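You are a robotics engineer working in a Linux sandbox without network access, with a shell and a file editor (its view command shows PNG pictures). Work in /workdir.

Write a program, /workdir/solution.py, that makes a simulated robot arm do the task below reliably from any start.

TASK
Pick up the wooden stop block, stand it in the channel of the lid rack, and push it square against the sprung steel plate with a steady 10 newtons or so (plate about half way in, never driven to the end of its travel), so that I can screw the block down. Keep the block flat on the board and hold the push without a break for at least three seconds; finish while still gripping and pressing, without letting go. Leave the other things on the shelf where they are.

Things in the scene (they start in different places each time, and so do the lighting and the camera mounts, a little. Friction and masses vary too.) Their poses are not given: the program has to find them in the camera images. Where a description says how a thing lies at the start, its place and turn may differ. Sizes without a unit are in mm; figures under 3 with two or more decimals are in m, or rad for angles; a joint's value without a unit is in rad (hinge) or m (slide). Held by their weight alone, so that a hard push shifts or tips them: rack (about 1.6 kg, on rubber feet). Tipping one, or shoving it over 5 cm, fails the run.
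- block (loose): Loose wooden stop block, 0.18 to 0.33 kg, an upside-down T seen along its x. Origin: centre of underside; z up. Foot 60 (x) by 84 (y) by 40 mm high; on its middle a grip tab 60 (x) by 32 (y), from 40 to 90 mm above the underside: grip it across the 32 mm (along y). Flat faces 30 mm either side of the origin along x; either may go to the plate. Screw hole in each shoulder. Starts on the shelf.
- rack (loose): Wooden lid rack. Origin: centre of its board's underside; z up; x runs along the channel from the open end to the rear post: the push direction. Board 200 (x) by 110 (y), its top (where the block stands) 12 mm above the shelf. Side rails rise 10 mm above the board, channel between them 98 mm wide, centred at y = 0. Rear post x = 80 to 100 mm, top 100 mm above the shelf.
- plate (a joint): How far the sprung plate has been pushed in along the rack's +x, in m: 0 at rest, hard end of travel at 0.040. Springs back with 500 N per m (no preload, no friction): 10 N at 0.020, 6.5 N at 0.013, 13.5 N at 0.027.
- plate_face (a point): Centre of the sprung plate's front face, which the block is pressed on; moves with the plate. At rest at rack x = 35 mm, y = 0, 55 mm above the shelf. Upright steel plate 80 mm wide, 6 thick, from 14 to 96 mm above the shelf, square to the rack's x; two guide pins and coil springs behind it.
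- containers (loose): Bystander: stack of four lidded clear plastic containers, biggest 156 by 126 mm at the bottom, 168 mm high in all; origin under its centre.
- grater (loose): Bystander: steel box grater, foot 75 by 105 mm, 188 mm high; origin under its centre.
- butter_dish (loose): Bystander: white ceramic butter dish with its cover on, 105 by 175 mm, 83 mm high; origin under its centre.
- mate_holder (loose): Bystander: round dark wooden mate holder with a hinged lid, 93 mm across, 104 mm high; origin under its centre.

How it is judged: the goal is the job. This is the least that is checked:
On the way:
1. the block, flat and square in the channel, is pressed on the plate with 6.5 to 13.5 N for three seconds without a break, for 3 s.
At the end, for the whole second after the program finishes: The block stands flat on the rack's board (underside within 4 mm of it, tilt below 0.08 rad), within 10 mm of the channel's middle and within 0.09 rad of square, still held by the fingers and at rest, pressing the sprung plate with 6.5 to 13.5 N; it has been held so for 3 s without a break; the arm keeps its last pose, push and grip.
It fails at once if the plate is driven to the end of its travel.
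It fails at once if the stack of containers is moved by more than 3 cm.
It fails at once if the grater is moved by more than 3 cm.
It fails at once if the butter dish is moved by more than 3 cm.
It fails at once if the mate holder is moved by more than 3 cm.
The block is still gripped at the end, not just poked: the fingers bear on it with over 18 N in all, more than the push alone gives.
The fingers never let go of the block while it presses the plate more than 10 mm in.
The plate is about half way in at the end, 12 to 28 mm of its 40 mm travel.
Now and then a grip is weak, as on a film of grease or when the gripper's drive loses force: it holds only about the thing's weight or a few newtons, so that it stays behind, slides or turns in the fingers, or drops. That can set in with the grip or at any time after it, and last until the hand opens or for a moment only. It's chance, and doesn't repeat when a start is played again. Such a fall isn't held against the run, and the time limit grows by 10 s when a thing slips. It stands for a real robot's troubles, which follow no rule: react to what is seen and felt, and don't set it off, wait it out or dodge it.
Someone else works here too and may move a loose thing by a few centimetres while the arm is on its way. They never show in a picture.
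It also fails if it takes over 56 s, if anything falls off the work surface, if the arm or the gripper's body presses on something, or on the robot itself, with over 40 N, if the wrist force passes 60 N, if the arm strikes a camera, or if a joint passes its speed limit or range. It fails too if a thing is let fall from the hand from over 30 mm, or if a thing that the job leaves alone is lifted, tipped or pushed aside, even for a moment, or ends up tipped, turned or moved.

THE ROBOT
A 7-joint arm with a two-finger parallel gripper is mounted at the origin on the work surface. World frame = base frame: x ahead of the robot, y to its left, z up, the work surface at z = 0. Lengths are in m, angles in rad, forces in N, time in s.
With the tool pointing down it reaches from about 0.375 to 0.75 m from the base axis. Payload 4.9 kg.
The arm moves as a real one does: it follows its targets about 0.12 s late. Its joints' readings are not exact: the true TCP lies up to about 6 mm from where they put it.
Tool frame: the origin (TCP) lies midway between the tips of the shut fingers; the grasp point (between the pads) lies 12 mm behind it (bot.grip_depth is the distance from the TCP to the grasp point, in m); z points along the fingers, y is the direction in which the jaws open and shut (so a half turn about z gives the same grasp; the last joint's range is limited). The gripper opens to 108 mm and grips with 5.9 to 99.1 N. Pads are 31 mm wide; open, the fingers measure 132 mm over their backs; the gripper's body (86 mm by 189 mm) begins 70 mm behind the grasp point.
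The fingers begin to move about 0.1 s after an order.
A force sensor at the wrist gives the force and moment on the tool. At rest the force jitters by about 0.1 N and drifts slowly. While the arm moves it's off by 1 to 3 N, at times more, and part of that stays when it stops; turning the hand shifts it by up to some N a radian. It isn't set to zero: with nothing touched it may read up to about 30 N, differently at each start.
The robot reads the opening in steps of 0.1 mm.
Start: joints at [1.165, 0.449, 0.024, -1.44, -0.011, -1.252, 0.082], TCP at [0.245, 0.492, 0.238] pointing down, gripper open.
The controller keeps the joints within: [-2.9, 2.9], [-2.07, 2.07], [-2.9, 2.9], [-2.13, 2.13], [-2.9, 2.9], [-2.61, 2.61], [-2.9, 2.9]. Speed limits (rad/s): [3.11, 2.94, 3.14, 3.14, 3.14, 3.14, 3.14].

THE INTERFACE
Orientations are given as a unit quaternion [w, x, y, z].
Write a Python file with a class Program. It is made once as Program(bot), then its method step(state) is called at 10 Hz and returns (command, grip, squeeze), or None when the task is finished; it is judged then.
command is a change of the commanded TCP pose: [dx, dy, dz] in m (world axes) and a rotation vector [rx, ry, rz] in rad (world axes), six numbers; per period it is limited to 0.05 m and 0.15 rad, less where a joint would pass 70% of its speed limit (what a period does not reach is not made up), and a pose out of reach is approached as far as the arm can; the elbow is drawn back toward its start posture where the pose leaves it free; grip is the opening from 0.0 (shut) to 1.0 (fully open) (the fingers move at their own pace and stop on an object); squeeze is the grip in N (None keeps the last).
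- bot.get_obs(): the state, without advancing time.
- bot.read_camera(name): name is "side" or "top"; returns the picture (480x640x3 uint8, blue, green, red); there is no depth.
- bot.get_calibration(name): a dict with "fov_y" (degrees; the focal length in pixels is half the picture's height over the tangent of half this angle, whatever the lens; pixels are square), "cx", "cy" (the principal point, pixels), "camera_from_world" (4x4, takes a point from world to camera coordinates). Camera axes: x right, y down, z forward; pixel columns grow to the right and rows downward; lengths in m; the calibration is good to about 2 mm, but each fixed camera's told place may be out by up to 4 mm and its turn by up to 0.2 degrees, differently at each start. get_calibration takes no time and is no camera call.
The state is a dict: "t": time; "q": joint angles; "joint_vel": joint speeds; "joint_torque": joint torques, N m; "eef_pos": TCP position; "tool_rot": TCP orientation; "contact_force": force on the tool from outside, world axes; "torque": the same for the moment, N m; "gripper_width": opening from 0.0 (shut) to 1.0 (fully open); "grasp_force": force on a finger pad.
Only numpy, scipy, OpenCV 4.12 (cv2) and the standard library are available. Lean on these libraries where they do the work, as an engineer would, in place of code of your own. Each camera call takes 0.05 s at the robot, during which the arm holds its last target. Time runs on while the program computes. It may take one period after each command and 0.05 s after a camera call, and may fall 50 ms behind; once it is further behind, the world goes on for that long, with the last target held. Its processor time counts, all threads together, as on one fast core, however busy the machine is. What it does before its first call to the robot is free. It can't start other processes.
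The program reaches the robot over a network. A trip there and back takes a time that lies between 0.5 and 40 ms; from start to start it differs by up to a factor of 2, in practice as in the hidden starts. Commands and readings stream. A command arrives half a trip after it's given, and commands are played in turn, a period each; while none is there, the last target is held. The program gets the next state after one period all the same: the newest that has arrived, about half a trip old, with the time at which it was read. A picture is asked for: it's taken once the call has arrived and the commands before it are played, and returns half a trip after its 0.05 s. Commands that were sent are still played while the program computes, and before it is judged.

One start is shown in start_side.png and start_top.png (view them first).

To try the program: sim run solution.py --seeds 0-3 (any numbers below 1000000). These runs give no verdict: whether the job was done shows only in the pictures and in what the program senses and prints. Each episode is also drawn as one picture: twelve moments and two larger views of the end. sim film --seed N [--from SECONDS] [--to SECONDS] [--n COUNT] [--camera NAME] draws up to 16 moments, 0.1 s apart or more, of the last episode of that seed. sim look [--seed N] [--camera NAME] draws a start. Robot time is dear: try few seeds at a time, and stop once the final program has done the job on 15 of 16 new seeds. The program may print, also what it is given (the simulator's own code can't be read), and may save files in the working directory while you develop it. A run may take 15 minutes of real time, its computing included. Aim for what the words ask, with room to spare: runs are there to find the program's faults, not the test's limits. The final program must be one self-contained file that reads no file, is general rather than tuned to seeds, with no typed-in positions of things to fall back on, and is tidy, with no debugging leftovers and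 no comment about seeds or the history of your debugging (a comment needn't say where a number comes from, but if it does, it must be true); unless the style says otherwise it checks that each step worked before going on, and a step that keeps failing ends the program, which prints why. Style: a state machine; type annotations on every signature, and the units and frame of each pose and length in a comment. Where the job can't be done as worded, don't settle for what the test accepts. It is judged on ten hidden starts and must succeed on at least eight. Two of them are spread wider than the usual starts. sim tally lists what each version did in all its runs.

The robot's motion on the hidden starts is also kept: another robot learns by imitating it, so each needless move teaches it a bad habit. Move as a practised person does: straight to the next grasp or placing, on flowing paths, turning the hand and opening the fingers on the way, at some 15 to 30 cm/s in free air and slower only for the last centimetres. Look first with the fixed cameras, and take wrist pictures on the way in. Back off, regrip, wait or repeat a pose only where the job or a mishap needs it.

```bash
cd /workdir; ls -la; sim --help; nproc; python3 -V
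```

View /workdir/start_side.png

View /workdir/start_top.png

```text
total 788
drwxr-xr-x  3 agent agent   4096 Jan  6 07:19 .
drwxr-xr-x 23 root  root    4096 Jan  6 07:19 ..
drwxr-xr-x  2 agent agent   4096 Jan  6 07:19 pics
-rw-r--r--  1 agent agent 421176 Jan  1  1970 start_side.png
-rw-r--r--  1 agent agent 370694 Jan  1  1970 start_top.png
usage: sim [-h] {run,look,film,tally} ...

positional arguments:
  {run,look,film,tally}

options:
  -h, --help            show this help message and exit
4
Python 3.13.15
```

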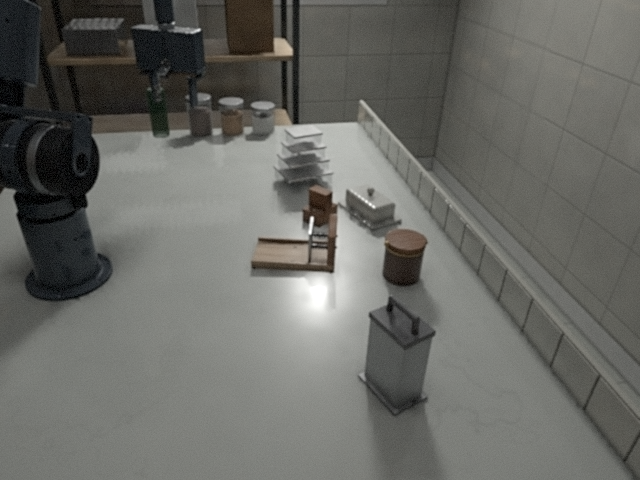

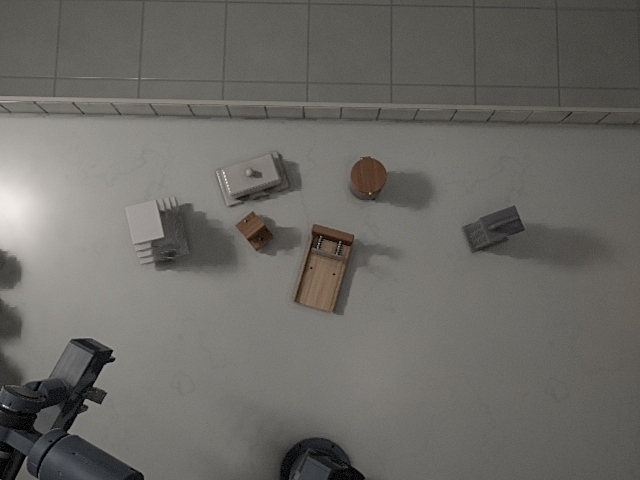

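```bash
cd /workdir; for c in run look film tally; do sim $c --help; done; ls pics; sim tally; python3 -c "import cv2,scipy,numpy;print(cv2.__version__,scipy.__version__,numpy.__version__)"; python3 -c "import matplotlib"
```

```text
usage: sim run [-h] [--seeds SEEDS] [--film] program

positional arguments:
  program

options:
  -h, --help     show this help message and exit
  --seeds SEEDS
  --film
usage: sim look [-h] [--seed SEED] [--camera CAMERA]

options:
  -h, --help       show this help message and exit
  --seed SEED
  --camera CAMERA
usage: sim film [-h] [--seed SEED] [--from START] [--to STOP] [--n N]
                [--camera CAMERA]

options:
  -h, --help       show this help message and exit
  --seed SEED
  --from START
  --to STOP
  --n N
  --camera CAMERA
usage: sim tally [-h] [program]

positional arguments:
  program

options:
  -h, --help  show this help message and exit
no runs yet
4.12.0 1.16.1 2.3.5
Traceback (most recent call last):
  File "<string>", line 1, in <module>
    import matplotlib
ModuleNotFoundError: No module named 'matplotlib'
```

```bash
cd /workdir; mkdir -p data dev; cat > dev/cap.py <<'E'
import numpy as np, cv2, pickle, time, os, glob
class Program:
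    def __init__(self, bot):
        self.bot=bot
        n=len(glob.glob('/workdir/data/s*.pkl'))
        d={'obs':bot.get_obs()}
        for c in ('top','side'):
            d[c]=[bot.read_camera(c) for _ in range(2)]
            d['cal_'+c]=bot.get_calibration(c)
        print(n,d['obs'],d['cal_top'],d['cal_side'],bot.grip_depth,[a for a in dir(bot) if a[0]!='_'])
        pickle.dump(d,open('/workdir/data/s%03d_%d.pkl'%(n,os.getpid()),'wb'))
    def step(self,s): return None
E
time sim run dev/cap.py --seeds 0-1; ls data pics
```

```text
seed 0: ran (1.59 s)
  peaks (forces smoothed over 0.04 s; joint_speed as a share of its limit): {'wrist_N': 0.04, 'joint_speed': 0.0}
  printed:
    0 {'t': 0.0, 'q': array([ 1.16518108,  0.44930872,  0.02438349, -1.44023724, -0.01105366,
           -1.25238194,  0.08163556]), 'joint_vel': array([-9.46369111e-04, -3.00692124e-04, -6.40163418e-04,  1.86237900e-04,
            6.02672999e-04,  2.03578335e-03,  5.23354004e-05]), 'joint_torque': array([-6.48687124e-02, -4.39489697e+01, -1.98856774e+00,  1.65653930e+01,
           -8.49902284e-01,  3.66235705e-02,  5.98039230e-02]), 'eef_pos': array([0.2449855 , 0.49235913, 0.23843348]), 'tool_rot': array([ 2.22826341e-05,  8.50171059e-01,  5.26506560e-01, -1.08138033e-04]), 'contact_force': array([  3.24660445,   6.1561506 , -10.30620476]), 'torque': array([ 0.13607116, -0.18602447, -0.07075253]), 'grasp_force': 0.0, 'gripper_width': 1.0004557291666667} {'fov_y': 42.53989011780381, 'cx': 316.8672883553873, 'cy': 250.75846911106785, 'camera_from_world': array([[ 1.24280352e-02, -9.99922377e-01,  8.85054913e-04,
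            -8.00730738e-03],
           [-9.90279498e-01, -1.24308046e-02, -1.38535159e-01,
             5.82276402e-01],
           [ 1.38535407e-01,  8.45268093e-04, -9.90357121e-01,
             1.55232679e+00],
           [ 0.00000000e+00,  0.00000000e+00,  0.00000000e+00,
             1.00000000e+00]])} {'fov_y': 50.77414840791137, 'cx': 314.39829825928416, 'cy': 237.48863242278162, 'camera_from_world': array([[ 0.97136797, -0.23731994, -0.01111367, -0.5666156 ],
           [-0.13077843, -0.49506072, -0.85895977,  0.12880057],
           [ 0.19834633,  0.83581944, -0.51192246,  1.17477393],
           [ 0.        ,  0.        ,  0.        ,  1.        ]])} 0.0115 ['PlanningError', 'get_calibration', 'get_obs', 'grip_depth', 'read_camera']
seed 1: ran (1.62 s)
  peaks (forces smoothed over 0.04 s; joint_speed as a share of its limit): {'wrist_N': 0.04, 'joint_speed': 0.0}
  printed:
    0 {'t': 0.0, 'q': array([ 1.16520401,  0.44932974,  0.0243515 , -1.44026007, -0.01104718,
           -1.25232127,  0.08159022]), 'joint_vel': array([-8.14706542e-04,  3.36836608e-05,  1.07763052e-03,  9.65147204e-04,
            7.15693036e-04,  1.35235183e-03,  3.10286372e-04]), 'joint_torque': array([ -0.0561634 , -43.88419392,  -1.95742765,  16.64250132,
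            -0.79220081,   0.06150202,   0.05878971]), 'eef_pos': array([0.24498952, 0.49236491, 0.23841529]), 'tool_rot': array([ 2.02519228e-05,  8.50161144e-01,  5.26522571e-01, -9.93976673e-05]), 'contact_force': array([ 0.89359452, -5.92860277, -2.65920679]), 'torque': array([-0.05754465,  0.01530032, -0.07545106]), 'grasp_force': 0.0, 'gripper_width': 1.0004557291666667} {'fov_y': 42.53989011780381, 'cx': 316.8672883553873, 'cy': 250.75846911106785, 'camera_from_world': array([[ 0.01413179, -0.99970387,  0.01981048, -0.0190284 ],
           [-0.98973354, -0.01680346, -0.14193366,  0.58737241],
           [ 0.14222452, -0.01760132, -0.98967792,  1.53359141],
           [ 0.        ,  0.        ,  0.        ,  1.        ]])} {'fov_y': 50.77414840791137, 'cx': 314.39829825928416, 'cy': 237.48863242278162, 'camera_from_world': array([[ 0.97897499, -0.20389507, -0.0058966 , -0.55424055],
           [-0.10731199, -0.49022968, -0.86496185,  0.12706398],
           [ 0.17347077,  0.84740879, -0.50180298,  1.18507722],
           [ 0.        ,  0.        ,  0.        ,  1.        ]])} 0.0115 ['PlanningError', 'get_calibration', 'get_obs', 'grip_depth', 'read_camera']
2 run
data:
s000_889.pkl
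s000_890.pkl

pics:

real	0m2.286s
user	0m0.021s
sys	0m0.003s
```

```bash
cd /workdir; mv data/s000_889.pkl data/0.pkl; mv data/s000_890.pkl data/1.pkl
cat > dev/cap.py <<'E'
import numpy as np, cv2, pickle, time, os, glob, uuid
class Program:
    def __init__(self, bot):
        d={'obs':bot.get_obs()}
        for c in ('top','side'):
            d[c]=[bot.read_camera(c) for _ in range(2)]
            d['cal_'+c]=bot.get_calibration(c)
        fn='/workdir/data/t%s.pkl'%uuid.uuid4().hex
        print('FILE',fn)
        pickle.dump(d,open(fn,'wb'))
    def step(self,s): return None
E
sim run dev/cap.py --seeds 2-15 | awk '/^seed/{s=$2+0} /FILE/{print "mv",$2,"data/" s ".pkl"}' | sh; ls data pics
cat > dev/mont.py <<'E'
import pickle,cv2,numpy as np
for c,(x0,x1,y0,y1) in (('top',(80,560,90,390)),('side',(120,600,100,400))):
    ims=[pickle.load(open(f'data/{i}.pkl','rb'))[c][0][y0:y1,x0:x1] for i in range(16)]
    cv2.imwrite(f'pics/m_{c}.png',np.vstack([np.hstack(ims[i*4:i*4+4]) for i in range(4)]))
E
python3 dev/mont.py
```

View /workdir/pics/m_top.png

View /workdir/pics/m_side.png

```text
data:
0.pkl
1.pkl
10.pkl
11.pkl
12.pkl
13.pkl
14.pkl
15.pkl
2.pkl
3.pkl
4.pkl
5.pkl
6.pkl
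7.pkl
8.pkl
9.pkl

pics:
```

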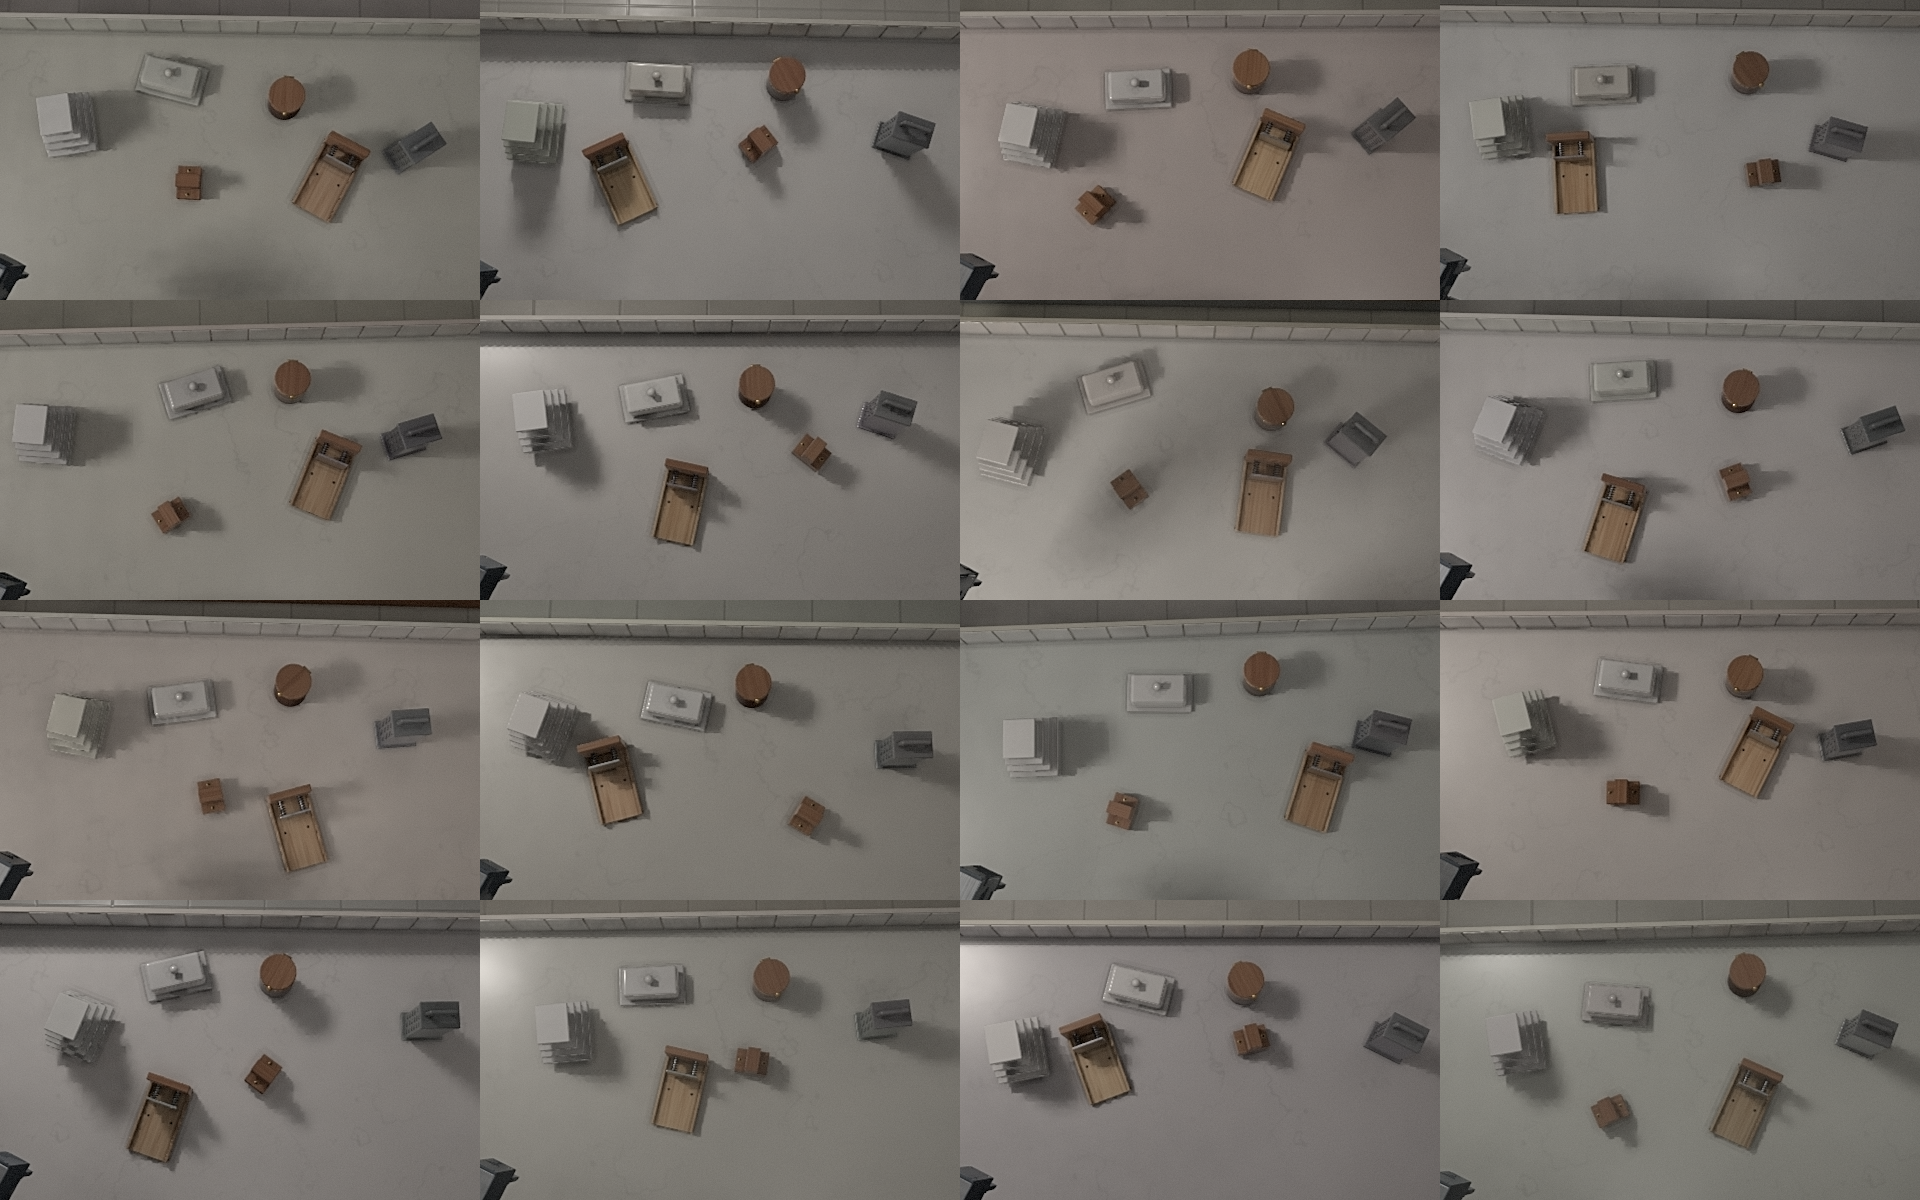

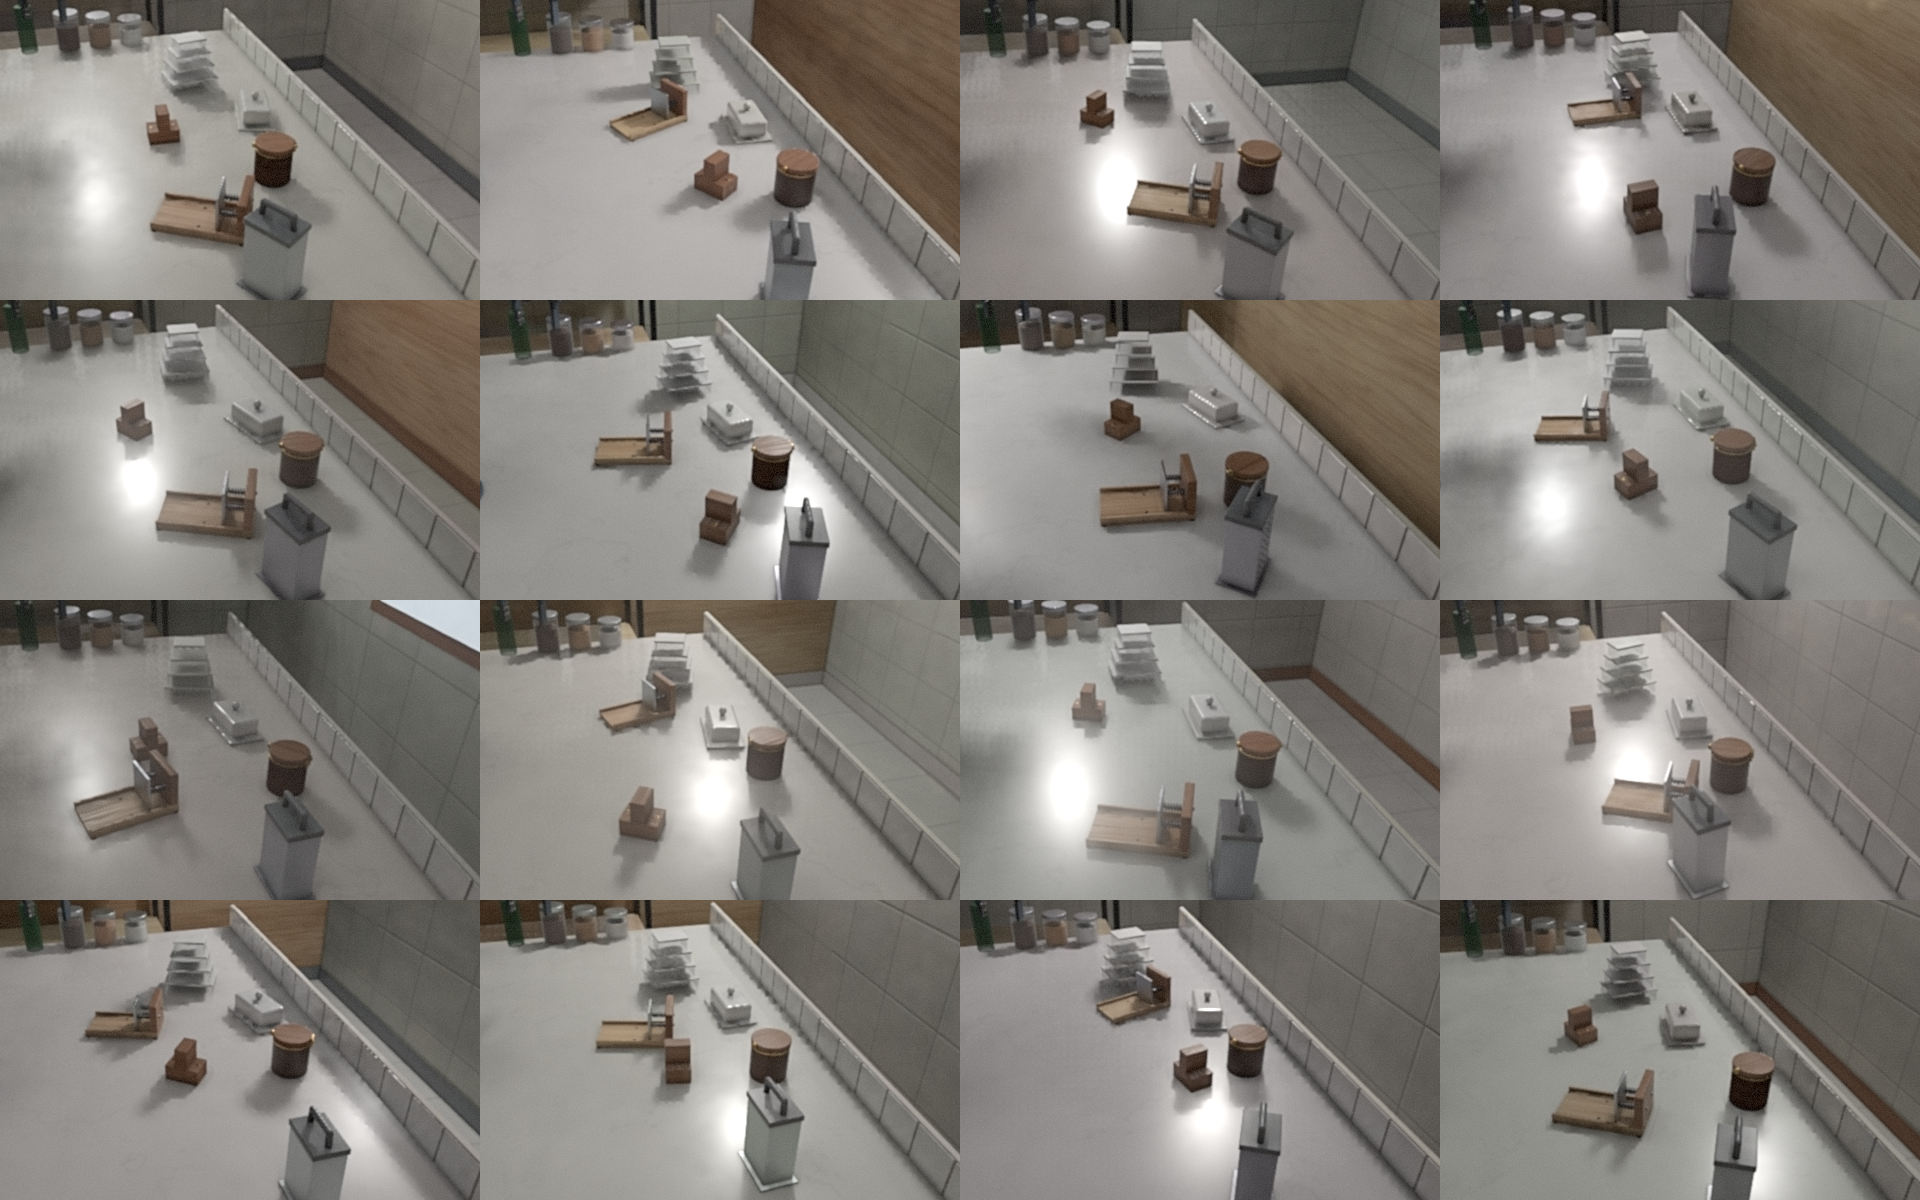

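```bash
cd /workdir; cat > dev/z.py <<'E'
import pickle,cv2,numpy as np
def L(i): return pickle.load(open(f'data/{i}.pkl','rb'))
rows=[]
d=L(0);e=L(5)
cr=lambda im,x,y,r=60: cv2.resize(im[y-r:y+r,x-r:x+r],(480,480),interpolation=cv2.INTER_CUBIC)
rows.append(np.hstack([cr(d['top'][0],410,268),cr(d['top'][0],268,273,30),cr(d['side'][0],325,310),cr(d['side'][0],283,225,30)]))
rows.append(np.hstack([cr(e['top'][0],280,292),cr(e['top'][0],412,243,30),cr(e['side'][0],275,240),cr(e['side'][0],360,317,30)]))
cv2.imwrite('pics/z.png',np.vstack(rows))
for c in ('top','side'): print(np.std(d[c][0].astype(float)-d[c][1],axis=(0,1)))
for i in range(16):
    d=L(i);print(i,[(round(d['cal_'+c]['fov_y'],2),d['cal_'+c]['cx'].__round__(1),np.linalg.inv(d['cal_'+c]['camera_from_world'])[:3,3].round(3)) for c in ('top','side')])
E
python3 dev/z.py
```

View /workdir/pics/z.png

```text
[2.87871581 2.88035224 2.87460533]
[3.87048646 3.87470867 3.86623128]
0 [(42.54, 316.9, array([ 0.362, -0.002,  1.618])), (50.77, 314.4, array([ 0.334, -1.053,  0.706]))]
1 [(42.54, 316.9, array([0.363, 0.018, 1.602])), (50.77, 314.4, array([ 0.351, -1.055,  0.701]))]
2 [(42.54, 316.9, array([ 0.36 , -0.01 ,  1.601])), (50.77, 314.4, array([ 0.335, -1.045,  0.709]))]
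3 [(42.54, 316.9, array([ 0.389, -0.014,  1.634])), (50.77, 314.4, array([ 0.352, -1.044,  0.698]))]
4 [(42.54, 316.9, array([ 0.38 , -0.011,  1.626])), (50.77, 314.4, array([ 0.327, -1.043,  0.699]))]
5 [(42.54, 316.9, array([ 0.366, -0.002,  1.633])), (50.77, 314.4, array([ 0.342, -1.055,  0.718]))]
6 [(42.54, 316.9, array([0.359, 0.002, 1.599])), (50.77, 314.4, array([ 0.337, -1.031,  0.691]))]
7 [(42.54, 316.9, array([ 0.349, -0.002,  1.609])), (50.77, 314.4, array([ 0.327, -1.06 ,  0.698]))]
8 [(42.54, 316.9, array([0.362, 0.013, 1.634])), (50.77, 314.4, array([ 0.36 , -1.034,  0.699]))]
9 [(42.54, 316.9, array([ 0.376, -0.008,  1.617])), (50.77, 314.4, array([ 0.327, -1.032,  0.705]))]
10 [(42.54, 316.9, array([ 0.359, -0.008,  1.622])), (50.77, 314.4, array([ 0.345, -1.031,  0.697]))]
11 [(42.54, 316.9, array([ 3.750e-01, -1.000e-03,  1.635e+00])), (50.77, 314.4, array([ 0.35 , -1.066,  0.708]))]
12 [(42.54, 316.9, array([0.372, 0.011, 1.607])), (50.77, 314.4, array([ 0.353, -1.033,  0.718]))]
13 [(42.54, 316.9, array([0.387, 0.008, 1.629])), (50.77, 314.4, array([ 0.358, -1.052,  0.709]))]
14 [(42.54, 316.9, array([0.392, 0.011, 1.61 ])), (50.77, 314.4, array([ 0.328, -1.062,  0.714]))]
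15 [(42.54, 316.9, array([ 0.391, -0.014,  1.627])), (50.77, 314.4, array([ 0.354, -1.05 ,  0.701]))]
```

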